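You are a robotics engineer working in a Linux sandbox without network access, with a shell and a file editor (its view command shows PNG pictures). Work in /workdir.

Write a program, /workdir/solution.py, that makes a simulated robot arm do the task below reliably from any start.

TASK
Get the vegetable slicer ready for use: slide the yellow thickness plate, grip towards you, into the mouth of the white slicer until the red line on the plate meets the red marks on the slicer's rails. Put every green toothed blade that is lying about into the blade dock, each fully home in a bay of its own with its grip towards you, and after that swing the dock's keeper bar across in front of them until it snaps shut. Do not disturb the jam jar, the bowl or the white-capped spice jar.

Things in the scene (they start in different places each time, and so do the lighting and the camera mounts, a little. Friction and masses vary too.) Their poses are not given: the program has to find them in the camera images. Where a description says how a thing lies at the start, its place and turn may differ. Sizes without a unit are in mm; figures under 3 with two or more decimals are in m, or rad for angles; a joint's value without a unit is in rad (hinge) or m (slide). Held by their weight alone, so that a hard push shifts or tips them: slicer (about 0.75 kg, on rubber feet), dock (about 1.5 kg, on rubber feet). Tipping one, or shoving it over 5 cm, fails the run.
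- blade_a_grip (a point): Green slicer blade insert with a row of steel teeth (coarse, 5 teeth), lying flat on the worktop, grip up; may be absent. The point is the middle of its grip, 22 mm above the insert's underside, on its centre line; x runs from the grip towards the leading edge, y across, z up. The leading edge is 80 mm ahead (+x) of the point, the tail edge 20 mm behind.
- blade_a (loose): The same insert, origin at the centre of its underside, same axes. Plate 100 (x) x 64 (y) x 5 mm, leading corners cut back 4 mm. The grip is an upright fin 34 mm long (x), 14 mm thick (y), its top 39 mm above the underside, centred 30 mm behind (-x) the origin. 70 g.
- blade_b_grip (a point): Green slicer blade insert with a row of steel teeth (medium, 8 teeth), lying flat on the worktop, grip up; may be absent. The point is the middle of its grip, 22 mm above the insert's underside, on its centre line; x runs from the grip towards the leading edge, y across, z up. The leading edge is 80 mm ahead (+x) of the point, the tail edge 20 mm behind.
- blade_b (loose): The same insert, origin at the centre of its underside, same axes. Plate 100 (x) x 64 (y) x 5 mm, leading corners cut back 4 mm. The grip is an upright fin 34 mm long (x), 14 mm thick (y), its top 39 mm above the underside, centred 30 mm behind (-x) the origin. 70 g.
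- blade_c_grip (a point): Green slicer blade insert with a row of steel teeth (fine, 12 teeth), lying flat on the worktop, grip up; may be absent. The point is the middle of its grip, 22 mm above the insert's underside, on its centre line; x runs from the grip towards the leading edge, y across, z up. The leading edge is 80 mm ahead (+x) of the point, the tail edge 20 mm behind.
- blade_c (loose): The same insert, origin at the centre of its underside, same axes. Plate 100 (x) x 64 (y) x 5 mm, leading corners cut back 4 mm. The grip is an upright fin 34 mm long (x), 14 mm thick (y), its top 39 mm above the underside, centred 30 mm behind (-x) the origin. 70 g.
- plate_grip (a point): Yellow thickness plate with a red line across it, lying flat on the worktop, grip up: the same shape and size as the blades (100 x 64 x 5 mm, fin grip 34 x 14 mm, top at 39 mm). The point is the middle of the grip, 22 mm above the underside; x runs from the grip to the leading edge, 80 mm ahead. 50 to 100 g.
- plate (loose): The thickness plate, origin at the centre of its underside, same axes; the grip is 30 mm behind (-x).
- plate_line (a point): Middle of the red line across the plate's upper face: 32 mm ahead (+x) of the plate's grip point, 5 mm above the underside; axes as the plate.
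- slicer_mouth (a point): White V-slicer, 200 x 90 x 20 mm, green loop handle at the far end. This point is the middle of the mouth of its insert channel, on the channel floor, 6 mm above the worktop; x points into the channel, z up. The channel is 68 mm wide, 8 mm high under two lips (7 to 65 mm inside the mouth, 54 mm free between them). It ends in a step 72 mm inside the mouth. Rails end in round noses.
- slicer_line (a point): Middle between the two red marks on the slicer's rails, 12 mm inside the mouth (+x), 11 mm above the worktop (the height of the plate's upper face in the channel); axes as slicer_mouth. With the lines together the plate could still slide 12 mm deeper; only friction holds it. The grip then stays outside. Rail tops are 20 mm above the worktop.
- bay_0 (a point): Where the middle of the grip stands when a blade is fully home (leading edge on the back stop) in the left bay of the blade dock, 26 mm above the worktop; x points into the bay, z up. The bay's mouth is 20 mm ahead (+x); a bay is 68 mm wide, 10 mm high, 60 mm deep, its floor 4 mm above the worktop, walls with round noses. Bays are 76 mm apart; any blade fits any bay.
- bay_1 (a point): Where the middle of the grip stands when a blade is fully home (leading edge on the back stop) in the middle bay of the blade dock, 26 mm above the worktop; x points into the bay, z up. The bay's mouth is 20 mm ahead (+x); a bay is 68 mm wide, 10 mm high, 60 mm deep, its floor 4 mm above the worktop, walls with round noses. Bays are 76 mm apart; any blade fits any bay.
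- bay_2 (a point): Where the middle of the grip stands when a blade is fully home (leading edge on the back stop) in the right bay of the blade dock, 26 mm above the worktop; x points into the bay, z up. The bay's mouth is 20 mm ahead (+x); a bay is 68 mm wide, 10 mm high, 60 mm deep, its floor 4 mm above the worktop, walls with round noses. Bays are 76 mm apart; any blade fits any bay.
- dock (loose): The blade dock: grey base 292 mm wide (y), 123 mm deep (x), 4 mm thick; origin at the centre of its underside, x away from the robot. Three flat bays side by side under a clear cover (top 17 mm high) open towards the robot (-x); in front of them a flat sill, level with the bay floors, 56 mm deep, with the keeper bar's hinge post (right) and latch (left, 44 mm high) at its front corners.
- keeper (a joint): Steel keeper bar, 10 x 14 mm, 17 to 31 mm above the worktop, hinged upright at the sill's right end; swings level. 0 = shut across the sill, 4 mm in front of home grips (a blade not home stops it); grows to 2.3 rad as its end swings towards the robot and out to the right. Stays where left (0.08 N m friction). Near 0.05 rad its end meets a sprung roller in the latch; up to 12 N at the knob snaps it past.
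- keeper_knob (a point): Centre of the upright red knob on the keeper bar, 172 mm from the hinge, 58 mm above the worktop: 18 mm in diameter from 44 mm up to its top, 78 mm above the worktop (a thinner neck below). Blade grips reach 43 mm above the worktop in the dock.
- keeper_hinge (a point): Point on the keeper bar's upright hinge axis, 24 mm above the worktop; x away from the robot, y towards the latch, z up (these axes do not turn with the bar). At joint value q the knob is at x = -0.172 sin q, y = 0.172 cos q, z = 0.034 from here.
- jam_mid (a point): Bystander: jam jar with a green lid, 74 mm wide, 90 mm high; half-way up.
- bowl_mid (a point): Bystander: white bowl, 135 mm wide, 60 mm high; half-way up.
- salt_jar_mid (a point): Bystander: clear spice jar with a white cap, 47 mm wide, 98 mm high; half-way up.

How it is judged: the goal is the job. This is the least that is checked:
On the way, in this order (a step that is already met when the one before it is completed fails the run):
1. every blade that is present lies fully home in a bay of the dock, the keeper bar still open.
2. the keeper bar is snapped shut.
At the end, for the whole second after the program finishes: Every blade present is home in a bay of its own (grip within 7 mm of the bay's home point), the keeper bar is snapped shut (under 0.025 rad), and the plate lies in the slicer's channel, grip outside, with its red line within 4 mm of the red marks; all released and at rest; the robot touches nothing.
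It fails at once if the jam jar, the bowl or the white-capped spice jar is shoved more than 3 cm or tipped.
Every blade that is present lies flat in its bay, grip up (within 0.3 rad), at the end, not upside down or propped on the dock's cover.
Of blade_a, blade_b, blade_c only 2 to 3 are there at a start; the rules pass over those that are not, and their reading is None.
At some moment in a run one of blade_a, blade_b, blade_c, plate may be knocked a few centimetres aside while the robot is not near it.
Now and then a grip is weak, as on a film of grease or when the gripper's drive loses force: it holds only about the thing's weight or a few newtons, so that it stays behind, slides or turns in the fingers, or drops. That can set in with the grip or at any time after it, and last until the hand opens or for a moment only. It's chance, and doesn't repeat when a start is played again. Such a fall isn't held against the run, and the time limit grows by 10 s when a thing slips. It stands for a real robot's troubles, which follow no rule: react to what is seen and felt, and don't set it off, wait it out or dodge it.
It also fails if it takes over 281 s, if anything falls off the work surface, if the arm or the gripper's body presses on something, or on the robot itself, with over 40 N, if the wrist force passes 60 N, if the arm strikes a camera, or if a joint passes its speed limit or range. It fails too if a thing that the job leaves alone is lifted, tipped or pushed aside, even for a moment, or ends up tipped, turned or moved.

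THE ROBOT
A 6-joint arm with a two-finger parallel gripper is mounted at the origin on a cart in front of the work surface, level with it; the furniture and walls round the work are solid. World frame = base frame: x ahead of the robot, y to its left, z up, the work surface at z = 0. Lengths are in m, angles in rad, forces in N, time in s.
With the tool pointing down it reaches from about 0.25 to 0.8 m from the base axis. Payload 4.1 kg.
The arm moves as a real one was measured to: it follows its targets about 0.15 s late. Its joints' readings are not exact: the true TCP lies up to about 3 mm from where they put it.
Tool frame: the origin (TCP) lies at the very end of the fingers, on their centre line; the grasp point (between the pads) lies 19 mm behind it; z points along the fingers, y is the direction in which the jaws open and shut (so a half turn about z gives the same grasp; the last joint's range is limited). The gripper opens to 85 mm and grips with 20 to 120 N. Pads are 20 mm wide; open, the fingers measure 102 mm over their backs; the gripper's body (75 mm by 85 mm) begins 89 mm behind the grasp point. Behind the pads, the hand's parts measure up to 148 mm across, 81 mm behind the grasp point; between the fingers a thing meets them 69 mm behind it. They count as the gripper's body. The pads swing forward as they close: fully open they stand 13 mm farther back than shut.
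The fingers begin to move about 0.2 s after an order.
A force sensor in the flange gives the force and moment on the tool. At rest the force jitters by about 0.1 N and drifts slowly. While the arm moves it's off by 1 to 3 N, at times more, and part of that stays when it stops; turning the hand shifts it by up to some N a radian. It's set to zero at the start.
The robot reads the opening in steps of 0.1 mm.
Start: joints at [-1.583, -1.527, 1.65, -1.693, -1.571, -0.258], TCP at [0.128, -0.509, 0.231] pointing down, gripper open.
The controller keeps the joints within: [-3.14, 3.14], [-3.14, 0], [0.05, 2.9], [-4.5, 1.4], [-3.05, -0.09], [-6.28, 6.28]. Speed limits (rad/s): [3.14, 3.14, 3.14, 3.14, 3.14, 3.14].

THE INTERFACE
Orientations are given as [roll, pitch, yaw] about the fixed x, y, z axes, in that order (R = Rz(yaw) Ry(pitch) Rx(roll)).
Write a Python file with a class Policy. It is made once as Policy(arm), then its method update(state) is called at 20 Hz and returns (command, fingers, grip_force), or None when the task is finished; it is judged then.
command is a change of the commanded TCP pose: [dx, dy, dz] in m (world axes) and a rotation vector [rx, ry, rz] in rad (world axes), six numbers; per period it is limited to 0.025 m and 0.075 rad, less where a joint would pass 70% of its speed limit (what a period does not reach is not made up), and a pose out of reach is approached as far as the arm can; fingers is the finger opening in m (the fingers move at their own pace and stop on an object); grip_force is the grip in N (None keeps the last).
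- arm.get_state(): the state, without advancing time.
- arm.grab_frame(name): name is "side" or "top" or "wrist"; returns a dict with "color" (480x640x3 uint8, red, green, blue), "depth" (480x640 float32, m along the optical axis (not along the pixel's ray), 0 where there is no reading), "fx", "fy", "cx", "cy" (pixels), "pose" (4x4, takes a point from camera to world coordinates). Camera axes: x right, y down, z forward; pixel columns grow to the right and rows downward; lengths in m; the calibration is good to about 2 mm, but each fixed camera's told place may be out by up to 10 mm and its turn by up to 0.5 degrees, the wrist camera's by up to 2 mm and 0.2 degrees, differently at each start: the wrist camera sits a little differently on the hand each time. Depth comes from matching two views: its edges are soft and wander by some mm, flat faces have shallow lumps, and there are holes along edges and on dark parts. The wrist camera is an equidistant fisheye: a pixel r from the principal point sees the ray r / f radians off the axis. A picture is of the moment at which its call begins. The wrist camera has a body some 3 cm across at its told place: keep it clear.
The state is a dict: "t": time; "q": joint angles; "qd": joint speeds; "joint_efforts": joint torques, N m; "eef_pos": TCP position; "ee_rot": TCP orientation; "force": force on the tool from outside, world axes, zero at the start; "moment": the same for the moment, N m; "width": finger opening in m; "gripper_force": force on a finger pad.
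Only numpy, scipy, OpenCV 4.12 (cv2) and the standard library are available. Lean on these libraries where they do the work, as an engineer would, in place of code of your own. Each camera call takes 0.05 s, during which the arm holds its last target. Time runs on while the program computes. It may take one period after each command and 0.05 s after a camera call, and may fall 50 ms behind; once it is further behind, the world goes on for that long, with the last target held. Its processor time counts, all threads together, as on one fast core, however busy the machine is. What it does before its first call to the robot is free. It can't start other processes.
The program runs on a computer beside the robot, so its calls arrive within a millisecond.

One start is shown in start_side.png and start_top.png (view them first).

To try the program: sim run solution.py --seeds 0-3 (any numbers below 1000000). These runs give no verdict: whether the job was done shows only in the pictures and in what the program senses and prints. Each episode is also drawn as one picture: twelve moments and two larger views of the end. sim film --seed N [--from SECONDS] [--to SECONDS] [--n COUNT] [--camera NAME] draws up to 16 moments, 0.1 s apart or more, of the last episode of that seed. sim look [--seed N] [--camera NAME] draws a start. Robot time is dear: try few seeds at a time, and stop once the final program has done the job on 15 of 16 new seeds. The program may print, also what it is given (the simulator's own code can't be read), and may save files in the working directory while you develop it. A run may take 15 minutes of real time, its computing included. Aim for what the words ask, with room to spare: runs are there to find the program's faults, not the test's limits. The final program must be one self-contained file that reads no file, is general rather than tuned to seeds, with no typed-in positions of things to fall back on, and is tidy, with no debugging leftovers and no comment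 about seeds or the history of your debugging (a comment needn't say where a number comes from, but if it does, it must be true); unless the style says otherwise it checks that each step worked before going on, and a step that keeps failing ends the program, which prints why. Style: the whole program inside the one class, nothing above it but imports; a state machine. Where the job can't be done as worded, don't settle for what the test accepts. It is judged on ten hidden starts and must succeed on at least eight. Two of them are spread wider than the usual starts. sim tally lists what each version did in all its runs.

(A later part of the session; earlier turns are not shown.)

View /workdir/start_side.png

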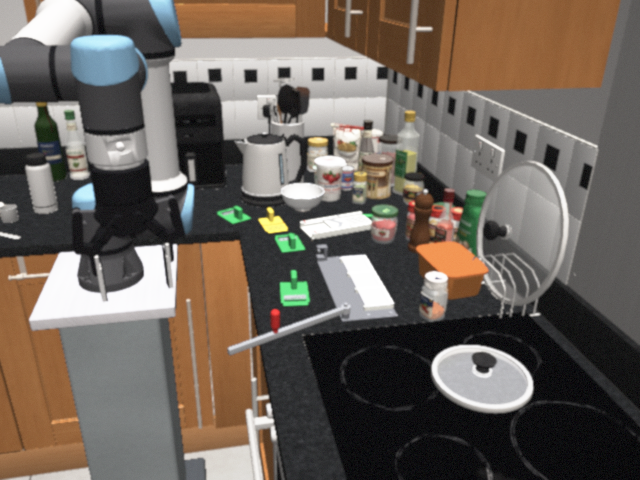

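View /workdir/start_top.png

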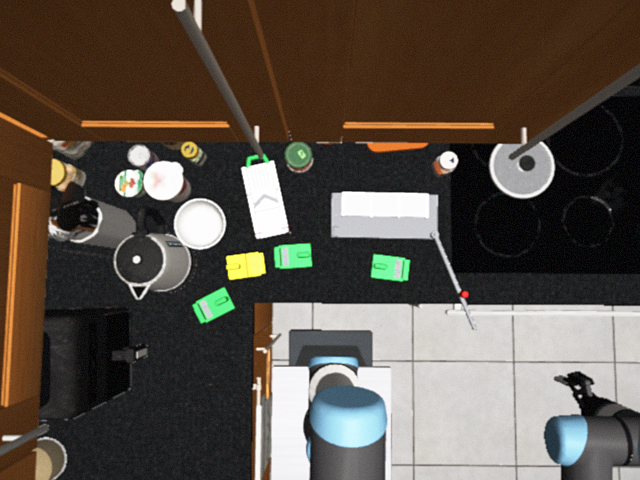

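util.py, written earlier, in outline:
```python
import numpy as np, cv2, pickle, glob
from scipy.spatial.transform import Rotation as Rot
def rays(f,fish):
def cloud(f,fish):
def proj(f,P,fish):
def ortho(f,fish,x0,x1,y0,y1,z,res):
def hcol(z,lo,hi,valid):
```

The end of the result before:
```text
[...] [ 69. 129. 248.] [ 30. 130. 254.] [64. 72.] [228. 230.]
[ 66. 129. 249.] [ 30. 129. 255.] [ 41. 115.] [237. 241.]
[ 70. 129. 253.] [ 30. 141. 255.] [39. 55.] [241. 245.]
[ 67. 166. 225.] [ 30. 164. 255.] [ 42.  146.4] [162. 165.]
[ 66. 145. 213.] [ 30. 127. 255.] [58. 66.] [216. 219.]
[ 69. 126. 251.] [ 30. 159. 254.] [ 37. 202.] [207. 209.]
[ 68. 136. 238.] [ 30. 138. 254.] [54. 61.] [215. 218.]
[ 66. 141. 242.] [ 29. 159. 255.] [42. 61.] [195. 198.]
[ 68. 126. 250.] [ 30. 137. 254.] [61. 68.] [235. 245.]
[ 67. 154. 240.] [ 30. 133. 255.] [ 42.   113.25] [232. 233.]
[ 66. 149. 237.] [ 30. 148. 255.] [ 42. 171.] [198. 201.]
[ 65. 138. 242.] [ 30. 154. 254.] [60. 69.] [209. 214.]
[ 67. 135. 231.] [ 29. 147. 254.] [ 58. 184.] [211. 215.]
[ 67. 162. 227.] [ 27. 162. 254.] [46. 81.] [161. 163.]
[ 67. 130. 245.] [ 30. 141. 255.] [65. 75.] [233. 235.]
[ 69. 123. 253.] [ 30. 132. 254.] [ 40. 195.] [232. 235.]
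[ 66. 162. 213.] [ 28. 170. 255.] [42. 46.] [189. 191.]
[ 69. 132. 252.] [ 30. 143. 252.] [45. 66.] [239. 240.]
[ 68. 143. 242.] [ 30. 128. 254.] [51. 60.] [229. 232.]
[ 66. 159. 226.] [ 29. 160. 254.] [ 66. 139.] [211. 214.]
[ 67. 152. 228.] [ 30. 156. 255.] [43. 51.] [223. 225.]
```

```bash
cd /workdir; python3 -c "
from util import *
log,fr=pickle.load(open('d/p1.pkl','rb'));out=[]
for n in ['dock','held2']:
  s,f=fr[n];P=cloud(f,1)[f['depth']>0];R=Rot.from_euler('xyz',s['ee_rot']).as_matrix();L=(P-s['eef_pos'])@R*1000
  H=np.histogram2d(L[:,2],L[:,1],[np.arange(-140,10,1),np.arange(-90,90,1)])[0]
  im=cv2.cvtColor(cv2.resize(np.clip(H*40,0,255).astype(np.uint8),None,fx=4,fy=4,interpolation=0),8)
  for z in range(0,140,20):
    for y in range(-80,90,20): cv2.circle(im,((y+90)*4,(140-z)*4),2,(0,0,255),-1)
  out.append(im)
cv2.imwrite('pics/a.png',np.hstack(out))"
```

View /workdir/pics/a.png

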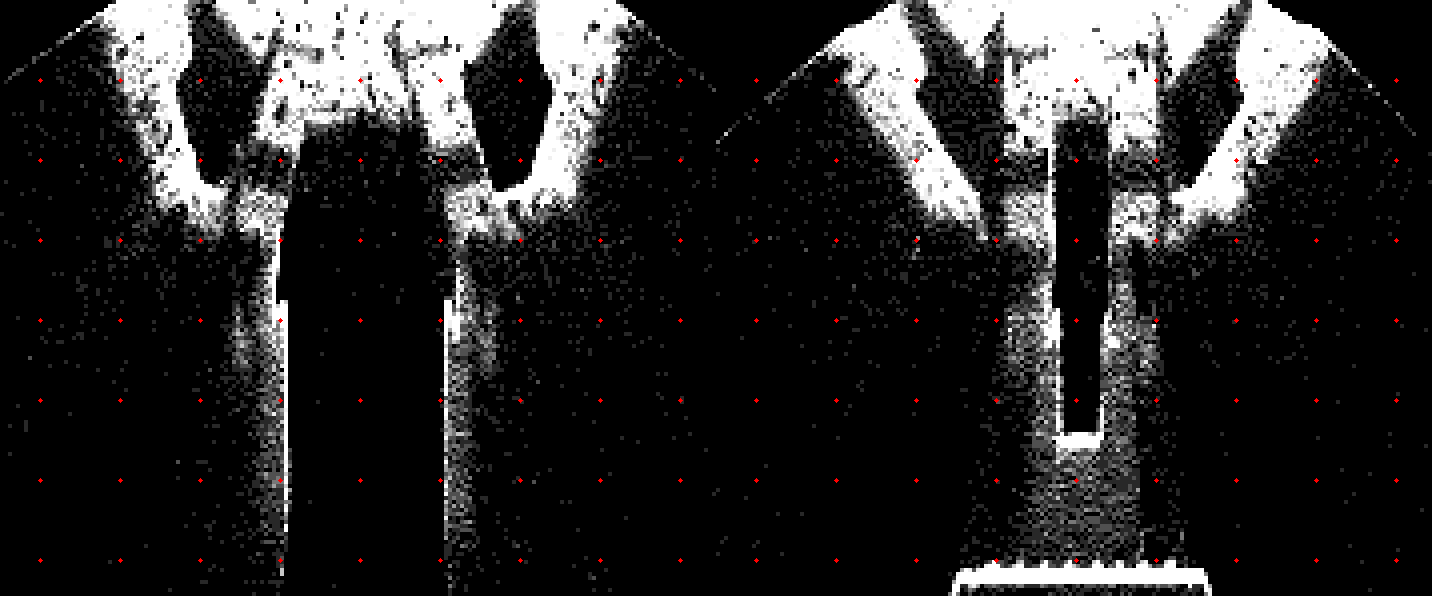

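```bash
cd /workdir; cat > solution.py <<'E'
import cv2
import numpy as np
from scipy import ndimage
from scipy.optimize import least_squares, linear_sum_assignment
from scipy.spatial.transform import Rotation


class Policy:
    """Puts the plate into the slicer and the blades into the dock, then shuts the keeper bar.

    A state machine: each state_* method is a generator that yields one arm command per period
    and returns the name of the next state.

        survey -> choose -> pick -> carry -> align -> slide -> release -> choose ...
        choose -> audit -> shut_keeper -> audit -> done
        a slip or a snag leads through set_down back to choose; a step that keeps failing stops

    The top camera gives the layout. All fine work is measured by the wrist camera, which sees the
    held insert and its slot in one picture, so that errors of camera mount and joints cancel.

    Poses are 4x4 matrices with x forward and z up. Their origins: insert (plate or blade), on its
    underside below the middle of the grip; slot (bay or channel), that of an insert at home in it;
    dock, middle of its underside; slicer, on the worktop below its mouth; hand, the TCP.
    """

    PERIOD = 0.05
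    MAX_FAULTS = 6                # per insert, for the keeper and for the survey

    # Parts
    NOSE, TAIL, HALF_WIDTH, FACE, FIN_TOP = 0.080, -0.020, 0.032, 0.005, 0.039
    ENTRY = -0.060                # slot x of an insert whose leading edge is at the mouth
    STANDOFF = ENTRY - 0.014      # slot x at which an insert is lined up
    SLOTS = {"channel": ("plate", "slicer", (-0.020, 0.0, 0.006)),
             "right bay": ("blade", "dock", (-0.0255, -0.076, 0.004)),
             "middle bay": ("blade", "dock", (-0.0255, 0.0, 0.004)),
             "left bay": ("blade", "dock", (-0.0255, 0.076, 0.004))}
    HINGE = (-0.0515, -0.132)     # in the dock
    KNOB_ARM, KNOB_TOP = 0.172, 0.078

    # Handling
    OPEN, GRIP_FORCE = 0.036, 60.0
    GRASP_Z = 0.011               # TCP above the underside of a held insert
    FLOAT = 0.0013                # underside above the slot's floor while sliding
    TRAVEL_Z = 0.100              # TCP of the empty hand: above the knob, wrist below the cupboards
    CARRY_Z = (0.014, 0.065)      # range for the underside of a carried insert
    PUSH_Z = 0.052                # TCP while pushing the knob: above the grips and the latch
    PUSH_GAP = 0.019              # TCP to the knob's axis when the shut fingers touch it
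    HOME_TOLERANCE = 0.002
    SHUT_ANGLE = 0.018

    # Plan-view map of the arm's reach
    MAP_CORNER, MAP_SHAPE, CELL = np.array([-0.1, -0.8]), (240, 400), 0.004

    def __init__(self, arm):
        self.arm = arm
        self.state, self.routine = "survey", None
        self.sensed = arm.get_state()
        self.target = self.vector(self.hand_pose(self.sensed))
        self.start = self.target.copy()
        self.fingers = self.OPEN
        self.level = np.eye(4)    # takes the arm's own coordinates to those of the seen worktop
        self.rays = {}
        self.fixtures = {}        # "dock", "slicer" -> pose
        self.inserts = []
        self.heights = self.worktop = self.knob = None
        self.job = self.slot = self.goal = self.in_hand = self.probe = None
        self.faults = {}
        self.outlines = self.make_outlines()

    def update(self, state):
        self.sensed = state
        while self.state not in ("done", "failed"):
            if self.routine is None:
                self.routine = getattr(self, "state_" + self.state)()
            try:
                return next(self.routine), self.fingers, self.GRIP_FORCE
            except StopIteration as end:
                self.state, self.routine = end.value, None
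        return None

    def report(self, text):
        print(f"{self.sensed['t']:6.1f} s  {self.state}: {text}")

    def retry(self, subject, reason, next_state):
        """Counts a fault; gives the state that deals with it, or "failed" if it keeps coming."""
        self.faults[subject] = self.faults.get(subject, 0) + 1
        if self.faults[subject] > self.MAX_FAULTS:
            self.report(f"giving up, {subject}: {reason}")
            return "failed"
        self.report(f"{subject}: {reason}")
        return next_state

    # ---------------------------------------------------------------- states

    def state_survey(self):
        """Maps the worktop from the top camera, with the arm out of its way."""
        if self.inserts:
            yield from self.travel(self.pose(*self.start[:2], self.TRAVEL_Z, self.start[5]))
        view = self.look("top")
        found, knob = self.find_inserts(view), self.find_knob(view, self.find_dock(view))
        kinds = [kind for kind, _ in found]
        if knob is None or (not self.inserts and (kinds.count("plate") != 1
                                                  or not 2 <= kinds.count("blade") <= 3)):
            yield from self.wait(0.5)
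            return self.retry("survey", f"seen {kinds}, knob at {knob}", "survey")
        dock, slicer = self.find_dock(view), self.find_slicer(view)

        self.fixtures["dock"] = dock
        yield from self.travel(self.viewpoint("dock"))
        if not self.fit_fixture(self.look(), "dock", 0.020):
            return self.retry("survey", "the dock is not where the top camera saw it", "survey")

        shift = self.pose(*(self.fixtures["dock"] - dock)[:2, 3])    # the top camera's error
        found = [(kind, shift @ pose) for kind, pose in found]
        self.fixtures["slicer"] = shift @ slicer
        self.knob = self.apply(shift, knob)
        self.make_map(self.apply(shift, view["points"][view["valid"]]), found)
        if self.inserts:
            self.track(found, reach=1.0)
        else:
            self.inserts = [{"name": f"{kind} {i}", "kind": kind, "pose": pose, "home": None}
                            for i, (kind, pose) in enumerate(found)]
            self.report("found " + ", ".join(insert["name"] for insert in self.inserts))
        return "choose"

    def state_choose(self):
        """Takes the easiest insert and slot whose run-in is free; clears a run-in if none is."""
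        yield from self.wait(self.PERIOD)
        loose = [insert for insert in self.inserts if not insert["home"]]
        if not loose:
            return "audit"
        for insert in loose:
            slot = self.entered_slot(insert)
            if slot:
                self.job, self.slot = insert, slot
                return "pick"
        self.track(self.find_inserts(self.look("top")), reach=0.08)
        taken = [insert["home"] for insert in self.inserts]
        free = [slot for slot in self.SLOTS if slot not in taken]
        options = []
        for insert in loose:
            for rank, slot in enumerate(free):
                if self.SLOTS[slot][0] == insert["kind"]:
                    blockers = [other for other in loose
                                if other is not insert and self.blocks(other["pose"], slot)]
                    cost = self.plan_carry(insert, self.in_slot(slot, self.STANDOFF))[0]
                    options.append((len(blockers), cost + 0.15 * rank, insert, slot, blockers))
        _, _, self.job, self.slot, blockers = min(options, key=lambda option: option[:2])
        if blockers:
            self.job, self.slot = blockers[0], None
            self.goal = self.find_parking(self.job, free)
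            if self.goal is None:
                return self.retry("survey", "no room to clear a slot's run-in", "survey")
        self.report(f"{self.job['name']} -> {self.slot or 'out of the way'}")
        return "pick"

    def state_pick(self):
        job = self.job
        self.fingers = self.OPEN
        for _ in range(3):
            expected = self.vector(job["pose"])
            yield from self.travel(self.pose(*expected[:2], self.TRAVEL_Z, expected[5]))
            view = self.look()
            self.track(self.find_inserts(view), reach=0.15)
            seen = self.fit_insert(view, job["kind"], job["pose"], 0.008)
            if seen is not None:
                job["pose"] = seen
                error = self.vector(np.linalg.inv(self.matrix(expected)) @ seen)
                if np.hypot(*error[:2]) < 0.02 and abs(error[5]) < 0.25:
                    break
        if seen is None:
            return self.retry(job["name"], "not found lying grip up", "survey")
        entered = self.entered_slot(job)
        if entered:
            self.slot = entered
        elif self.slot and any(self.blocks(other["pose"], self.slot) for other in self.inserts
                               if other is not job and not other["home"]):
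            return self.retry(job["name"], "its run-in is no longer free", "choose")

        yield from self.glide(self.for_arm(seen @ self.pose(z=self.FIN_TOP + 0.016)), 0.15)
        yield from self.settle()
        closer = self.fit_insert(self.look(), job["kind"], seen, 0.005)
        if closer is not None:
            job["pose"] = seen = closer
        arrived = yield from self.glide(self.for_arm(seen @ self.pose(z=self.GRASP_Z)), 0.05, 8.0)
        if not arrived:
            return self.retry(job["name"], "the fingers met something", "release")
        yield from self.settle()
        yield from self.move_fingers(0.0)
        if not self.holding():
            return self.retry(job["name"], "the fingers missed the grip", "release")
        self.in_hand = self.pose(z=-self.GRASP_Z)
        if not self.measure_grasp(self.look(), tolerance=0.008):
            return self.retry(job["name"], "it sits badly in the fingers", "release")
        return "slide" if entered else "carry"

    def state_carry(self):
        """Carries the insert low over the worktop, so that if it drops it lands flat."""
        job = self.job
        goal = self.in_slot(self.slot, self.STANDOFF) if self.slot else self.goal.copy()
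        _, via, height = self.plan_carry(job, goal)
        lifted = job["pose"].copy()
        height = max(height, lifted[2, 3] + 0.010)
        lifted[2, 3] = goal[2, 3] = via[2, 3] = height
        arrived = yield from self.glide(self.for_insert(lifted), 0.06, 10.0, watch=True)
        if arrived:
            yield from self.settle()
            arrived = self.measure_grasp(self.look())
        if arrived:
            arrived = yield from self.glide(self.for_insert(goal), 0.16, 12.0, watch=True,
                                            via=self.for_insert(via))
        if not arrived:
            return self.retry(job["name"], "slipped or snagged on the way", "set_down")
        return "align" if self.slot else "set_down"

    def state_align(self):
        """Brings the insert level and square in front of the slot, just above its floor."""
        job = self.job
        for _ in range(5):
            yield from self.settle()
            view = self.look()
            if not self.measure_grasp(view):
                return self.retry(job["name"], "slipped in the fingers", "set_down")
            if not self.fit_fixture(view, self.SLOTS[self.slot][1], 0.012):
                return self.retry(job["name"], f"cannot make out the {self.slot}", "set_down")
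            goal = self.in_slot(self.slot, self.STANDOFF, self.FLOAT)
            error = self.apply(np.linalg.inv(goal) @ job["pose"], [self.NOSE, 0, 0])
            if np.abs(error[1:]).max() < 0.0005:
                return "slide"
            if error[2] > 0.006:
                above = self.in_slot(self.slot, self.STANDOFF, self.FLOAT + 0.004)
                arrived = yield from self.glide(self.for_insert(above), 0.04, 6.0, watch=True)
            else:
                arrived = yield from self.creep(self.for_insert(goal), 0.010, 5.0)
            if not arrived:
                return self.retry(job["name"], "slipped or snagged coming down", "set_down")
        return self.retry(job["name"], "does not line up", "set_down")

    def state_slide(self):
        """Slides a blade on to its back stop, or the plate until the red lines meet."""
        job, slot = self.job, self.slot
        now = self.slot_offset(job, slot)[0]
        stages = ((now, 0.008), (max(now, self.ENTRY + 0.020), 0.018), (max(now, -0.003), 0.025))
        for x, speed in stages:
            goal = self.for_insert(self.in_slot(slot, x, self.FLOAT))
            if not (yield from self.creep(goal, speed, 7.0)):
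                return (yield from self.back_out())
        yield from self.settle()
        if job["kind"] == "blade":
            yield from self.creep(self.for_insert(self.in_slot(slot, 0.003, self.FLOAT)), 0.003, 2.5)
        else:
            for _ in range(3):
                view = self.look()
                if not (self.fit_fixture(view, "slicer", 0.004) and self.measure_grasp(view)):
                    break
                if abs(self.slot_offset(job, slot)[0]) < 0.0004:
                    break
                yield from self.creep(self.for_insert(self.in_slot(slot, 0, self.FLOAT)), 0.006, 7.0)
                yield from self.settle()
        yield from self.creep(self.target - [0, 0, self.FLOAT, 0, 0, 0], 0.005, 2.5)
        job["pose"] = self.held_pose()
        return "release"

    def back_out(self):
        """After a snag in the slot: draws the insert out again, if it is still held."""
        job = self.job
        job["pose"] = self.held_pose()
        if self.holding():
            goal = self.for_insert(self.in_slot(self.slot, self.STANDOFF, self.FLOAT))
            if (yield from self.creep(goal, 0.025, 12.0)):
                return self.retry(job["name"], f"snagged in the {self.slot}", "align")
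        return self.retry(job["name"], f"stuck or slipped in the {self.slot}", "release")

    def state_set_down(self):
        """Lowers whatever is still in the fingers on to what lies below."""
        yield from self.settle()
        if self.holding():
            self.job["pose"] = self.held_pose()
            drop = self.job["pose"][2, 3]
            yield from self.creep(self.target - [0, 0, drop, 0, 0, 0], 0.012, 4.0)
            self.job["pose"] = self.held_pose()
        self.slot = None
        return "release"

    def state_release(self):
        """Lets go and, if the insert was slid in, looks whether it is home."""
        job = self.job
        yield from self.move_fingers(self.OPEN)
        yield from self.rise()
        if not self.entered_slot(job):
            yield from self.settle()
            self.track(self.find_inserts(self.look()), reach=0.15)
            return "choose"
        if not (yield from self.inspect(self.SLOTS[self.entered_slot(job)][1])):
            return self.retry(job["name"], "cannot make out its slot", "survey")
        if not job["home"]:
            return self.retry(job["name"], "not home", "choose")
        offset = self.slot_offset(job, job["home"])[0]
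        self.report(f"{job['name']} is home in the {job['home']} ({1000 * offset:+.1f} mm)")
        return "choose"

    def state_audit(self):
        """Looks at everything once more, before the keeper is shut and again after."""
        for fixture in ("slicer", "dock"):
            view = yield from self.inspect(fixture)
            if not view:
                return self.retry("survey", f"cannot make out the {fixture}", "survey")
        for insert in self.inserts:
            if not insert["home"]:
                return self.retry(insert["name"], "no longer home", "choose")
        knob = self.find_knob(view, self.fixtures["dock"])
        if knob is not None:
            self.knob = knob
            if self.keeper_angle() < self.SHUT_ANGLE:
                self.report(f"all home, keeper shut ({self.keeper_angle():.3f} rad)")
                return "done"
        if "keeper" not in self.faults:
            self.faults["keeper"] = 0
            return "shut_keeper"
        return self.retry("keeper", "not shut", "shut_keeper")

    def state_shut_keeper(self):
        """Pushes the knob round its arc with the back of the shut fingers."""
        self.fingers = 0.0
        over = self.beside_knob(self.keeper_angle(), 0.0, self.TRAVEL_Z + 0.015)
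        yield from self.travel(over @ self.pose(x=-0.06))
        knob = self.find_knob(self.look(), self.fixtures["dock"])
        if knob is None:
            return self.retry("keeper", "knob not found", "survey")
        self.knob = knob
        angle = self.keeper_angle() + 0.07
        yield from self.travel(self.beside_knob(angle, self.PUSH_GAP, self.TRAVEL_Z))
        goal = self.for_arm(self.beside_knob(angle, self.PUSH_GAP, self.PUSH_Z))
        free = yield from self.glide(goal, 0.05, 8.0)
        yield from self.settle()
        unloaded = self.sensed["force"].copy()
        while free and angle > -0.012:
            near_latch = angle < 0.13
            rate = 0.04 if near_latch else np.clip(1.5 * (angle - 0.08), 0.05, 0.45)
            angle -= rate * self.PERIOD
            if not near_latch:
                unloaded += 0.05 * (self.sensed["force"] - unloaded)
            limit = 6.0 if angle < 0.008 else 18.0 if near_latch else 10.0
            free = np.linalg.norm(self.sensed["force"] - unloaded) < limit
            yield self.step(self.for_arm(self.beside_knob(angle, self.PUSH_GAP, self.PUSH_Z)))
        goal = self.for_arm(self.beside_knob(angle + 0.08, self.PUSH_GAP, self.PUSH_Z))
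        yield from self.glide(goal, 0.06)
        self.knob = self.beside_knob(max(angle, 0.0), 0.0, self.KNOB_TOP)[:3, 3]
        return "audit"

    def inspect(self, fixture):
        """Looks at a fixture and marks which inserts are home in it; gives the view, or None."""
        yield from self.travel(self.viewpoint(fixture))
        view = self.look()
        if not self.fit_fixture(view, fixture, 0.012):
            return None
        self.track(self.find_inserts(view), reach=0.15)
        for insert in self.inserts:
            if (insert["kind"] == "plate") != (fixture == "slicer"):
                continue
            insert["home"] = None
            seen = self.fit_insert(view, insert["kind"], insert["pose"], 0.005)
            if seen is not None:
                insert["pose"] = seen
                slot = self.entered_slot(insert)
                if slot and abs(self.slot_offset(insert, slot)[0]) < self.HOME_TOLERANCE:
                    insert["home"] = slot
        return view

    # ---------------------------------------------------------------- motion

    def step(self, target):
        """The command that takes the arm's target to a new pose vector."""
        turn = Rotation.from_euler("xyz", target[3:]) * Rotation.from_euler("xyz", self.target[3:]).inv()
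        command = np.r_[target[:3] - self.target[:3], turn.as_rotvec()]
        self.target = np.array(target)
        return command

    def wait(self, seconds):
        for _ in range(round(seconds / self.PERIOD)):
            yield np.zeros(6)

    def settle(self):
        yield from self.wait(0.2)
        for _ in range(12):
            if np.abs(self.sensed["qd"]).max() < 0.006:
                break
            yield np.zeros(6)

    def move_fingers(self, opening):
        self.fingers = opening
        yield from self.wait(0.5)
        for _ in range(20):
            before = self.sensed["width"]
            yield from self.wait(0.1)
            if abs(self.sensed["width"] - before) < 0.0002:
                break

    def follow(self, path, force_limit, watch=False):
        """Runs through pose vectors, one a period; False if a force or a slip cut it short."""
        unloaded = self.sensed["force"].copy()
        held = self.holding()
        for i, target in enumerate(path):
            if np.linalg.norm(self.sensed["force"] - unloaded) > force_limit:
                yield self.step(self.vector(self.hand_pose(self.sensed), self.target[5]))
                return False
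            if held and not self.holding():
                return False
            if watch and i % 5 == 4:
                if self.has_slipped():
                    return False
                self.job["pose"] = self.held_pose()
            yield self.step(target)
        return True

    def glide(self, goal, speed, force_limit=np.inf, via=None, watch=False):
        """A smooth move at about this mean speed, straight or bent towards a via pose."""
        via = (self.target + goal) / 2 if via is None else via
        legs = np.abs([via - self.target, goal - via])
        seconds = max(np.linalg.norm(legs[:, :3], axis=1).sum() / speed,
                      legs[:, 3:].sum(0).max() / 0.75, 0.4)
        u = np.linspace(0, 1, int(seconds / self.PERIOD) + 2)[1:]
        path = self.bezier(self.target, via, goal, u * u * (3 - 2 * u))
        return (yield from self.follow(path, force_limit, watch))

    def creep(self, goal, speed, force_limit):
        """A slow, straight move at steady speed, for where contact may come."""
        change = np.abs(goal - self.target)
        distance = max(np.linalg.norm(change[:3]), self.NOSE * change[3:].max())
        path = np.linspace(self.target, goal, int(distance / speed / self.PERIOD) + 2)[1:]
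        return (yield from self.follow(path, force_limit))

    def rise(self):
        if self.target[2] < self.TRAVEL_Z - 0.01:
            yield from self.glide(np.r_[self.target[:2], self.TRAVEL_Z, 0, 0, self.target[5]], 0.15)

    def travel(self, hand):
        """Takes the empty hand to a pose at travelling height, round anything tall."""
        yield from self.rise()
        goal = self.for_arm(hand)
        via = None
        if self.heights is not None:
            _, bend, _ = self.plan(self.target, goal, self.hand_outline(self.TRAVEL_Z), self.heights)
            via = np.r_[bend[:2], (self.target[2] + goal[2]) / 2, 0, 0, bend[2]]
        yield from self.glide(goal, 0.22, via=via)
        yield from self.settle()
        reached = self.vector(self.hand_pose(self.sensed), goal[5])
        if np.abs(reached - goal).max() > 0.005:    # the controller has dropped part of a command
            self.target = reached
            yield from self.glide(goal, 0.1)
            yield from self.settle()

    def holding(self):
        return self.fingers == 0 and 0.007 < self.sensed["width"] < 0.018

    # ---------------------------------------------------------------- geometry

    @staticmethod
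    def matrix(vector):
        pose = np.eye(4)
        pose[:3, 3] = vector[:3]
        pose[:3, :3] = Rotation.from_euler("xyz", vector[3:]).as_matrix()
        return pose

    @staticmethod
    def vector(pose, yaw_near=0.0):
        """x, y, z, roll, pitch, yaw, with the yaw within half a turn of yaw_near."""
        vector = np.r_[pose[:3, 3], Rotation.from_matrix(pose[:3, :3]).as_euler("xyz")]
        vector[5] = (vector[5] - yaw_near + np.pi) % (2 * np.pi) - np.pi + yaw_near
        return vector

    @staticmethod
    def apply(pose, points):
        return np.asarray(points) @ pose[:3, :3].T + pose[:3, 3]

    @staticmethod
    def bezier(start, via, goal, u):
        u = u[:, None]
        return (1 - u) ** 2 * start + 2 * u * (1 - u) * via + u ** 2 * goal

    @staticmethod
    def grid(xs, ys, z=0.0):
        return np.array([(x, y, z) for x in xs for y in ys])

    @staticmethod
    def place(places, points):
        """Plan positions of a body's points for an array of x, y, yaw."""
        cos, sin = np.cos(places[..., 2:]), np.sin(places[..., 2:])
        return np.stack([places[..., :1] + cos * points[:, 0] - sin * points[:, 1],
                         places[..., 1:2] + sin * points[:, 0] + cos * points[:, 1]], -1)

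    def pose(self, x=0.0, y=0.0, z=0.0, yaw=0.0):
        return self.matrix([x, y, z, 0, 0, yaw])

    def hand_pose(self, state):
        return self.matrix(np.r_[state["eef_pos"], state["ee_rot"]]) @ np.diag([1.0, -1, -1, 1])

    def held_pose(self):
        return self.level @ self.hand_pose(self.sensed) @ self.in_hand

    def for_arm(self, hand):
        """The arm's pose vector for a hand pose, keeping the last joint in mid range."""
        return self.vector(np.linalg.inv(self.level) @ hand, np.clip(self.target[5], -0.5, 0.5))

    def for_insert(self, insert):
        return self.for_arm(insert @ np.linalg.inv(self.in_hand))

    def in_slot(self, slot, x=0.0, z=0.0):
        _, fixture, home = self.SLOTS[slot]
        return self.fixtures[fixture] @ self.pose(*home) @ self.pose(x=x, z=z)

    def slot_offset(self, insert, slot):
        return self.vector(np.linalg.inv(self.in_slot(slot)) @ insert["pose"])

    def entered_slot(self, insert):
        """The slot that an insert's leading edge is in, if any."""
        for slot, (kind, _, _) in self.SLOTS.items():
            offset = self.slot_offset(insert, slot)
            nose = self.apply(self.matrix(offset), [self.NOSE, 0, 0])
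            if (kind == insert["kind"] and self.ENTRY < offset[0] < 0.02 and abs(nose[1]) < 0.012
                    and abs(nose[2]) < 0.007 and np.abs(offset[3:]).max() < 0.25):
                return slot
        return None

    def viewpoint(self, fixture):
        """The hand pose from which a fixture and the inserts in it are seen best."""
        back = 0.095 if fixture == "dock" else 0.060
        return self.fixtures[fixture] @ self.pose(x=-back, z=self.TRAVEL_Z)

    def keeper_angle(self):
        x, y = self.apply(np.linalg.inv(self.fixtures["dock"]), self.knob)[:2] - self.HINGE
        return np.arctan2(-x, y)

    def beside_knob(self, angle, gap, z):
        """The hand facing the hinge, at a gap from the knob on the side to push from."""
        bar = self.fixtures["dock"] @ self.pose(*self.HINGE, yaw=angle)
        return bar @ self.pose(-gap, self.KNOB_ARM, z, -np.pi / 2)

    # ---------------------------------------------------------------- planning

    def cells(self, points):
        index = np.clip(((points[..., :2] - self.MAP_CORNER) / self.CELL).astype(int),
                        0, np.array(self.MAP_SHAPE) - 1)
        return index[..., 0], index[..., 1]

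    def paint(self, heights, pose, x_range, half_width, value):
        corners = self.apply(pose, self.grid(x_range, (-half_width, half_width)))[[0, 1, 3, 2]]
        cv2.fillConvexPoly(heights, np.column_stack(self.cells(corners)[::-1]).astype(np.int32), value)

    def make_map(self, points, inserts):
        """Heights of the things that stay put, and where there is worktop."""
        points = points[(points[:, 2] > -0.02) & (points[:, 2] < 0.40)
                        & (np.hypot(*(points[:, :2] - self.start[:2]).T) > 0.15)]
        heights = np.full(self.MAP_SHAPE, -1.0, np.float32)
        np.maximum.at(heights, self.cells(points), points[:, 2])
        seen = ndimage.binary_closing(heights > -1, np.ones((7, 7)))
        self.worktop = ndimage.distance_transform_edt(seen) * self.CELL    # distance from its edge
        heights = cv2.medianBlur(np.maximum(heights, 0), 3)
        heights[heights < 0.014] = 0
        cleared = heights.copy()
        for _, pose in inserts:
            self.paint(cleared, pose, (-0.03, 0.03), 0.02, 0.0)
        self.heights = ndimage.grey_dilation(cleared, 3)

    def obstacles(self, moved):
        heights = self.heights.copy()
        for insert in self.inserts:
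            if insert is not moved:
                layer = np.zeros_like(heights)
                self.paint(layer, insert["pose"], (self.TAIL, self.NOSE), self.HALF_WIDTH, 0.008)
                self.paint(layer, insert["pose"], (-0.025, 0.025), 0.015, self.FIN_TOP + 0.004)
                heights = np.maximum(heights, layer)
        return heights

    def footprint(self, margin=0.0):
        return self.grid(np.linspace(self.TAIL - margin, self.NOSE + margin, 10),
                         np.linspace(-1, 1, 7) * (self.HALF_WIDTH + margin))

    def hand_outline(self, z):
        """Lowest points of fingers, knuckles and camera, with some room, for a TCP height."""
        return np.vstack([self.grid((-0.02, 0.02), (-0.04, 0, 0.04), z - 0.01),
                          self.grid((-0.045, 0, 0.045), (-0.085, -0.05, 0.05, 0.085), z + 0.07),
                          self.grid((0.07, 0.10), (-0.03, 0, 0.03), z + 0.15)])

    def plan(self, start, goal, body, heights, loaded=False):
        """The curve that sweeps a body over least: its cost, via (x, y, yaw) and highest overlap."""
        start, goal = start[[0, 1, 5]], goal[[0, 1, 5]]
        steps = np.linspace(-0.16, 0.16, 9)
        vias = (start + goal) / 2 + np.array([(x, y, share * (goal[2] - start[2])) for x in steps
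                                              for y in steps for share in (-0.5, 0, 0.5)])
        paths = self.bezier(start, vias[:, None], goal, np.linspace(0, 1, 30))
        swept = self.cells(self.place(paths, body))
        overlap = np.maximum(heights[swept] - body[:, 2], 0).max(2)
        cost = (np.linalg.norm(np.diff(paths[..., :2], axis=1), axis=2).sum(1)
                + 0.01 * np.abs(vias - (start + goal) / 2).sum(1)
                + 10 * overlap.max(1) + 30 * overlap.mean(1)
                + 20 * np.maximum(0.30 - np.hypot(paths[..., 0], paths[..., 1]), 0).max(1))
        if loaded:
            near = ndimage.gaussian_filter(heights, 3)
            middle = self.cells(self.place(paths, np.array([[0.025, 0.0]])))
            cost += 10 * np.maximum(near[swept] - body[:, 2], 0).max(2).mean(1)
            cost += 40 * np.maximum(0.05 - self.worktop[middle], 0).mean((1, 2))
        best = np.argmin(cost)
        return cost[best], vias[best], overlap[best].max()

    def plan_carry(self, insert, goal):
        """Cost, via pose and height for carrying an insert to a goal."""
        start = self.vector(insert["pose"], np.clip(self.target[5], -0.5, 0.5))
        body = np.vstack([self.footprint(), self.hand_outline(self.GRASP_Z)[6:]])
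        cost, via, highest = self.plan(start, self.vector(goal), body, self.obstacles(insert), True)
        return cost, self.pose(*via[:2], yaw=via[2]), np.clip(highest + 0.010, *self.CARRY_Z)

    def blocks(self, pose, slot, margin=0.008):
        """Whether an insert lying at this pose is in the run-in of a slot."""
        x, y, _ = self.apply(np.linalg.inv(self.in_slot(slot)) @ pose, self.footprint()).T
        return np.any((x > self.STANDOFF + self.TAIL - margin) & (x < self.NOSE + self.ENTRY)
                      & (np.abs(y) < self.HALF_WIDTH + margin))

    def find_parking(self, insert, slots):
        """The nearest free place on the worktop that is outside the run-ins of these slots."""
        x, y, _, _, _, yaw = self.vector(insert["pose"])
        steps = np.linspace(-0.4, 0.4, 81)
        places = self.grid(x + steps, y + steps, yaw)
        fits = self.obstacles(insert)[self.cells(self.place(places, self.footprint(0.012)))].max(1) == 0
        fits &= self.worktop[self.cells(self.place(places, self.footprint()))].min(1) > 0.008
        fits &= np.abs(np.hypot(places[:, 0], places[:, 1]) - 0.46) < 0.12
        for place in sorted(places[fits], key=lambda place: np.hypot(place[0] - x, place[1] - y)):
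            pose = self.pose(*place[:2], yaw=yaw)
            if not any(self.blocks(pose, slot, 0.016) for slot in slots):
                return pose
        return None

    # ---------------------------------------------------------------- seeing

    def look(self, camera="wrist"):
        """A picture with its 3D points and colour measures, levelled on the worktop in it."""
        hand = self.hand_pose(self.arm.get_state())
        view = dict(self.arm.grab_frame(camera), fisheye=camera == "wrist")
        if camera not in self.rays:
            rows, columns = np.indices(view["depth"].shape)
            x, y = (columns - view["cx"]) / view["fx"], (rows - view["cy"]) / view["fy"]
            radius = np.hypot(x, y) + 1e-9
            scale = np.tan(radius) / radius if view["fisheye"] else 1.0
            self.rays[camera] = np.dstack([x * scale, y * scale, np.ones_like(x)]).astype(np.float32)
        local = self.rays[camera] * view["depth"][..., None]
        red, green, blue = cv2.split(view["color"].astype(np.float32))
        view["valid"] = view["depth"] > 0
        view["white"] = np.minimum(np.minimum(red, green), blue)
        view["blade"] = green - np.maximum(red, blue)
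        view["plate"] = np.minimum(red, green) - blue
        view["red"] = red - np.maximum(green, blue)

        dark = (view["valid"] & (green < 110))[::4, ::4]
        level = self.fit_worktop(self.apply(view["pose"], local[::4, ::4][dark]), view["pose"][:3, 3])
        view["pose"] = level @ view["pose"]
        view["points"] = cv2.transform(local, view["pose"][:3])
        view["hand"] = level @ hand
        if view["fisheye"]:
            self.level = level
        return view

    def fit_worktop(self, points, eye):
        """The small correction that puts the worktop's points at z = 0."""
        points = points[np.abs(points[:, 2]) < 0.025]
        if len(points) < 200:
            return np.eye(4)
        terms = np.c_[points[:, :2] - eye[:2], np.ones(len(points))]
        plane = np.array([0, 0, np.percentile(points[:, 2], 30)])
        for band in eye[2] * np.array([0.012, 0.010, 0.008, 0.008]):
            near = np.abs(terms @ plane - points[:, 2]) < band
            plane = np.linalg.lstsq(terms[near], points[near, 2], rcond=None)[0]
        return self.pose(*eye[:2]) @ np.linalg.inv(self.pose(*eye[:2]) @ self.plane_pose(plane))

    def plane_pose(self, plane):
        """The frame that lies in the plane z = a x + b y + c above the origin."""
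        return self.matrix([0, 0, plane[2], np.arctan(plane[1]), -np.arctan(plane[0]), 0])

    def project(self, view, points):
        x, y, z = np.moveaxis(self.apply(np.linalg.inv(view["pose"]), points), -1, 0)
        radius = np.hypot(x, y) + 1e-9
        scale = np.arctan2(radius, z) / radius if view["fisheye"] else 1 / z
        return (np.float32(view["cx"] + view["fx"] * scale * x),
                np.float32(view["cy"] + view["fy"] * scale * y))

    def sample(self, view, layer, points, mode=cv2.INTER_LINEAR):
        """A layer's values where a 2D array of points appears; NaN outside the picture."""
        return cv2.remap(view[layer], *self.project(view, points), mode, borderValue=(np.nan,) * 4)

    def find_shape(self, view, box, sides, max_yaw):
        """Where a low, pale rectangle lies with dark worktop along the given sides of it."""
        rows, columns = np.indices(self.MAP_SHAPE) + 0.5
        plan = np.dstack([self.MAP_CORNER + self.CELL * np.dstack([rows, columns]),
                          np.full(self.MAP_SHAPE, 0.01)])
        pale = np.float32(self.sample(view, "white", plan) > 105)
        low = np.abs(self.sample(view, "points", plan, cv2.INTER_NEAREST)[..., 2] - 0.01) < 0.025
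        body = cv2.medianBlur(pale * low, 3)
        offsets = self.CELL * np.arange(-45, 46)
        stencil = self.grid(offsets, offsets)
        best = (-np.inf, None)
        for yaw in np.arange(-max_yaw, max_yaw, 0.035):
            x, y, _ = self.apply(self.pose(yaw=-yaw), stencil).T.reshape(3, len(offsets), -1)
            inside = (x > box[0]) & (x < box[1]) & (np.abs(y) < box[2])
            rim = (x > box[0] - sides[0]) & (x < box[1] + sides[1]) & (np.abs(y) < box[2] + sides[2])
            rim &= ~inside
            score = (cv2.filter2D(body, -1, inside / inside.sum())
                     - cv2.filter2D(pale, -1, rim / rim.sum()))
            cell = np.unravel_index(score.argmax(), score.shape)
            if score[cell] > best[0]:
                best = (score[cell], self.pose(*plan[cell][:2], yaw=yaw))
        return best[1]

    def find_dock(self, view):
        return self.find_shape(view, (-0.0615, 0.0615, 0.146), (0.016, 0.016, 0.016), 0.8)

    def find_slicer(self, view):
        """Goes by the mouth end only, as the cupboards may hide the rest."""
        return self.find_shape(view, (0.0, 0.09, 0.045), (0.016, 0.0, 0.016), 0.8)

    def find_knob(self, view, dock):
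        """The middle of the top of the keeper's knob, or None."""
        points = view["points"][view["valid"] & (view["red"] > 60)]
        x, y = (self.apply(np.linalg.inv(dock), points)[:, :2] - self.HINGE).T
        points = points[(np.abs(np.hypot(x, y) - self.KNOB_ARM) < 0.025) & (x < 0.02)
                        & (np.abs(points[:, 2] - self.KNOB_TOP + 0.02) < 0.035)]
        if len(points) < 5:
            return None
        return points[points[:, 2] > np.percentile(points[:, 2], 90) - 0.004].mean(0)

    def find_inserts(self, view):
        """Rough poses of the inserts in view: a coloured fin with a plate of that colour under it."""
        face = self.grid((-0.014, 0.0, 0.014, 0.026, 0.037, 0.073), (-0.023, -0.015, 0.015, 0.023))
        rim = np.vstack([self.grid(np.linspace(-0.02, 0.08, 6), (-0.039, 0.039)),
                         self.grid((-0.036, 0.087), np.linspace(-0.028, 0.028, 4))])
        yaws = np.arange(-np.pi, np.pi, 0.04)
        height = view["points"][..., 2]
        found = []
        for kind, threshold in (("blade", 30), ("plate", 55)):
            raised = view["valid"] & (view[kind] > threshold) & (height > 0.024) & (height < 0.075)
            labels, count = ndimage.label(cv2.dilate(np.uint8(raised), np.ones((3, 3), np.uint8)))
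            candidates = []
            for label, window in enumerate(ndimage.find_objects(labels), 1):
                fin = view["points"][window][(labels[window] == label) & raised[window]]
                if len(fin) < 8:
                    continue
                top = np.percentile(fin[:, 2], 80)
                middle = fin[fin[:, 2] > top - 0.006, :2].mean(0)
                z = max(top - self.FIN_TOP, 0.0) if view["fisheye"] else 0.0
                places = np.c_[np.tile(middle, (len(yaws), 1)), yaws]
                shares = []
                for points in (face, rim):
                    plan = self.place(places, points)
                    spots = np.dstack([plan, np.full(plan.shape[:2], z + self.FACE)])
                    shares.append((self.sample(view, kind, spots) > threshold).mean(1))
                score = ndimage.gaussian_filter1d(shares[0] - 0.5 * shares[1], 1.5, mode="wrap")
                if score.max() > 0.55:
                    candidates.append((score.max(), self.pose(*middle, z, yaws[score.argmax()])))
            kept = []
            for _, pose in sorted(candidates, key=lambda candidate: -candidate[0]):
                if all(np.linalg.norm((pose - other)[:2, 3]) > 0.035 for other in kept):
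                    kept.append(pose)
            found += [(kind, pose) for pose in kept]
        return found

    def track(self, found, reach):
        """Moves the known inserts that are not home to the matching ones just found."""
        if not found:
            return
        distance = np.array([[np.linalg.norm((pose - insert["pose"])[:2, 3])
                              if kind == insert["kind"] else reach
                              for kind, pose in found] for insert in self.inserts])
        for i, j in zip(*linear_sum_assignment(np.minimum(distance, reach))):
            if distance[i, j] < reach and not self.inserts[i]["home"]:
                self.inserts[i]["pose"] = found[j][1]

    def make_outlines(self):
        """For each part: layer -> rows of x, y, z and the direction in which that layer falls off."""
        def across(x, ys, z, facing):
            return [(x, side * y, z, facing, 0, 0) for y in np.arange(*ys, 0.002) for side in (-1, 1)]

        def along(xs, y, z):
            return [(x, side * y, z, 0, side, 0) for x in np.arange(*xs, 0.002) for side in (-1, 1)]

        def stripe(x, ys, z):
            return across(x - 0.0012, ys, z, -1) + across(x + 0.0012, ys, z, 1)

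        insert = (along((-0.017, 0.065), self.HALF_WIDTH, self.FACE)
                  + across(self.NOSE, (0.001, 0.025), self.FACE, 1)
                  + across(self.TAIL, (0.012, 0.030), self.FACE, -1))
        outlines = {"blade": {"blade": insert},
                    "plate": {"plate": insert, "red": stripe(0.032, (0.001, 0.024), self.FACE)},
                    "dock": {"white": along((-0.034, 0.058), 0.146, 0.004)
                             + across(-0.0615, (0.001, 0.115), 0.004, -1)},
                    "slicer": {"white": along((0.018, 0.095), 0.045, 0.020)
                               + across(0.0, (0.001, 0.028), 0.006, -1),
                               "red": stripe(0.012, (0.035, 0.044), 0.020)}}
        return {part: {layer: np.array(rows) for layer, rows in layers.items()}
                for part, layers in outlines.items()}

    def fit_outline(self, view, part, pose, reach):
        """Shifts and turns a pose in its own plane on to the part's edges; None if too few fit."""
        for span in (reach, reach / 2, 0.003, 0.003):
            offsets = np.arange(-span, span, 0.0002)
            edges, shifts = [], []
            for layer, rows in self.outlines[part].items():
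                spots = self.apply(pose, rows[:, None, :3] + offsets[:, None] * rows[:, None, 3:])
                fall = -ndimage.gaussian_filter1d(self.sample(view, layer, spots), 3, order=1, mode="nearest")
                fall = np.nan_to_num(fall)
                clear = fall.max(1) > 1.5
                edges.append(rows[clear])
                shifts.append(offsets[fall.argmax(1)][clear])
            edges, shifts = np.vstack(edges), np.concatenate(shifts)
            if len(edges) < 20:
                return None
            terms = np.c_[edges[:, 3:5], edges[:, 0] * edges[:, 4] - edges[:, 1] * edges[:, 3]]
            fit = least_squares(lambda p: terms @ p - shifts, np.zeros(3), lambda p: terms.copy(),
                                loss="cauchy", f_scale=span / 6, x_scale="jac")
            pose = pose @ self.pose(*fit.x[:2], yaw=fit.x[2])
        close = np.abs(fit.fun) < 0.0012
        lengthwise, sideways = np.abs(terms[close, :2]).sum(0)
        return pose if lengthwise >= 10 and sideways >= 24 else None

    def fit_fixture(self, view, name, reach):
        pose = self.fit_outline(view, name, self.fixtures[name], reach)
        if pose is not None:
            self.fixtures[name] = pose
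        return pose is not None

    def fit_face(self, view, kind, pose):
        """Lifts and tilts an insert's pose on to the depth readings of its upper face."""
        spots = self.grid(np.r_[-0.016:0.039:0.0015, 0.068:0.077:0.0015], np.r_[-0.027:0.028:0.0015])
        spots = spots[(spots[:, 0] > 0.022) | (np.abs(spots[:, 1]) > 0.016)] + [0, 0, self.FACE]
        spots = self.apply(pose, spots)[None]
        points = self.sample(view, "points", spots, cv2.INTER_NEAREST)[0]
        points = points[self.sample(view, kind, spots)[0] > 30]
        x, y, z = self.apply(np.linalg.inv(self.fixtures["dock"]), points).T
        on_cover = (np.abs(x - 0.026) < 0.036) & (np.abs(y) < 0.12) & (z < 0.021)
        points = self.apply(np.linalg.inv(pose), points[~on_cover]) - [0, 0, self.FACE]
        points = points[np.abs(points[:, 2]) < 0.03]
        if len(points) < 100:
            return None
        terms = np.c_[points[:, :2], np.ones(len(points))]
        fit = least_squares(lambda p: terms @ p - points[:, 2], [0, 0, np.median(points[:, 2])],
                            lambda p: terms.copy(), loss="cauchy", f_scale=0.001, x_scale="jac")
        return pose @ self.plane_pose(fit.x)

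    def fit_insert(self, view, kind, pose, reach):
        """The full pose of an insert that lies near a guess, or None."""
        for span in (reach, 0.003):
            if pose is not None:
                pose = self.fit_face(view, kind, pose)
            if pose is not None:
                pose = self.fit_outline(view, kind, pose, span)
        return pose

    def measure_grasp(self, view, tolerance=0.003):
        """Measures how the insert sits in the hand; False if it has left its last known place."""
        seen = self.fit_insert(view, self.job["kind"], view["hand"] @ self.in_hand, 0.006)
        if seen is None or not self.holding():
            return False
        self.job["pose"] = seen
        in_hand = np.linalg.inv(view["hand"]) @ seen
        ends = self.grid((self.TAIL, self.NOSE), (0.0,))
        if np.abs(self.apply(in_hand, ends) - self.apply(self.in_hand, ends)).max() > tolerance:
            return False
        self.in_hand = in_hand
        spots = self.grid(np.r_[0.069:0.077:0.001], np.r_[-0.02:0.02:0.002], self.FACE)
        columns, rows = np.round(self.project(view, self.apply(seen, spots))).astype(int)
        self.probe = rows, columns, view["depth"][rows, columns]
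        return True

    def has_slipped(self):
        """A quick check on the move: the held insert's nose keeps its distance from the camera."""
        rows, columns, depth = self.probe
        return abs(np.median(self.arm.grab_frame("wrist")["depth"][rows, columns] - depth)) > 0.003
E
cat > off.py <<'E'
from util import *
import time, solution
class Arm:
    def get_state(s): return s.st
    def grab_frame(s,n): return s.fr[n]
def draw(p,v,im,part,pose,col=(0,0,255)):
    for rows in p.outlines[part].values():
        for u,w in zip(*p.project(v,p.apply(pose,rows[:,:3]))): cv2.circle(im,(int(round(u)),int(round(w))),0,col,-1)
E
cat > t1.py <<'E'
from off import *
ims=[]
for x in sorted(glob.glob('d/start*')):
    a=Arm();a.st,a.fr=pickle.load(open(x,'rb'));p=solution.Policy(a)
    t=time.process_time();v=p.look('top');d=p.find_dock(v);s=p.find_slicer(v);f=p.find_inserts(v);k=p.find_knob(v,d);t=time.process_time()-t
    p.fixtures=dict(dock=d,slicer=s);p.knob=k
    print(round(t,2),[q for q,_ in f],k,p.keeper_angle().round(2))
    im=v['color'][...,::-1].copy();draw(p,v,im,'dock',d);draw(p,v,im,'slicer',s)
    for q,T in f: 
        draw(p,v,im,q,T);u=np.array(p.project(v,p.apply(T,[[0,0,0],[.08,0,0]]))).T.astype(int);cv2.arrowedLine(im,u[0],u[1],(255,0,0))
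    ims.append(cv2.resize(im[130:350,160:500],None,fx=1.4,fy=1.3))
cv2.imwrite('pics/a.png',np.vstack([np.hstack(ims[4*r:4*r+4]) for r in range(7)]))
a=Arm();a.st,a.fr=pickle.load(open(sorted(glob.glob('d/start*'))[0],'rb'));p=solution.Policy(a)
v=p.look('top');p.fixtures=dict(dock=p.find_dock(v),slicer=p.find_slicer(v));f=p.find_inserts(v);p.make_map(v['points'][v['valid']],f)
cv2.imwrite('pics/b.png',cv2.resize(np.hstack([hcol(p.heights,0,0.1,p.heights>0),hcol(p.worktop,0,0.1,p.worktop>0)])[::-1,::-1],None,fx=2,fy=2,interpolation=0))
log,fr=pickle.load(open('d/p1.pkl','rb'))
for n,(st,w) in fr.items():
    a.st=st;a.fr={'wrist':w};t=time.process_time();v=p.look();print(n,round(time.process_time()-t,3))
    for fx in p.fixtures:
        if p.fit_fixture(v,fx,0.02): print('  ',fx,p.vector(p.fixtures[fx]))
    for q,T in p.find_inserts(v):
        t=time.process_time();F=p.fit_insert(v,q,T,0.008);print('  ',q,p.vector(T),None if F is None else p.vector(F),round(time.process_time()-t,3))
    if 'held' in n: F=p.fit_insert(v,'blade',v['hand']@p.pose(x=-0.008,z=-0.011),0.008);print('  hand',p.vector(np.linalg.inv(v['hand'])@F))
E
python3 t1.py
```

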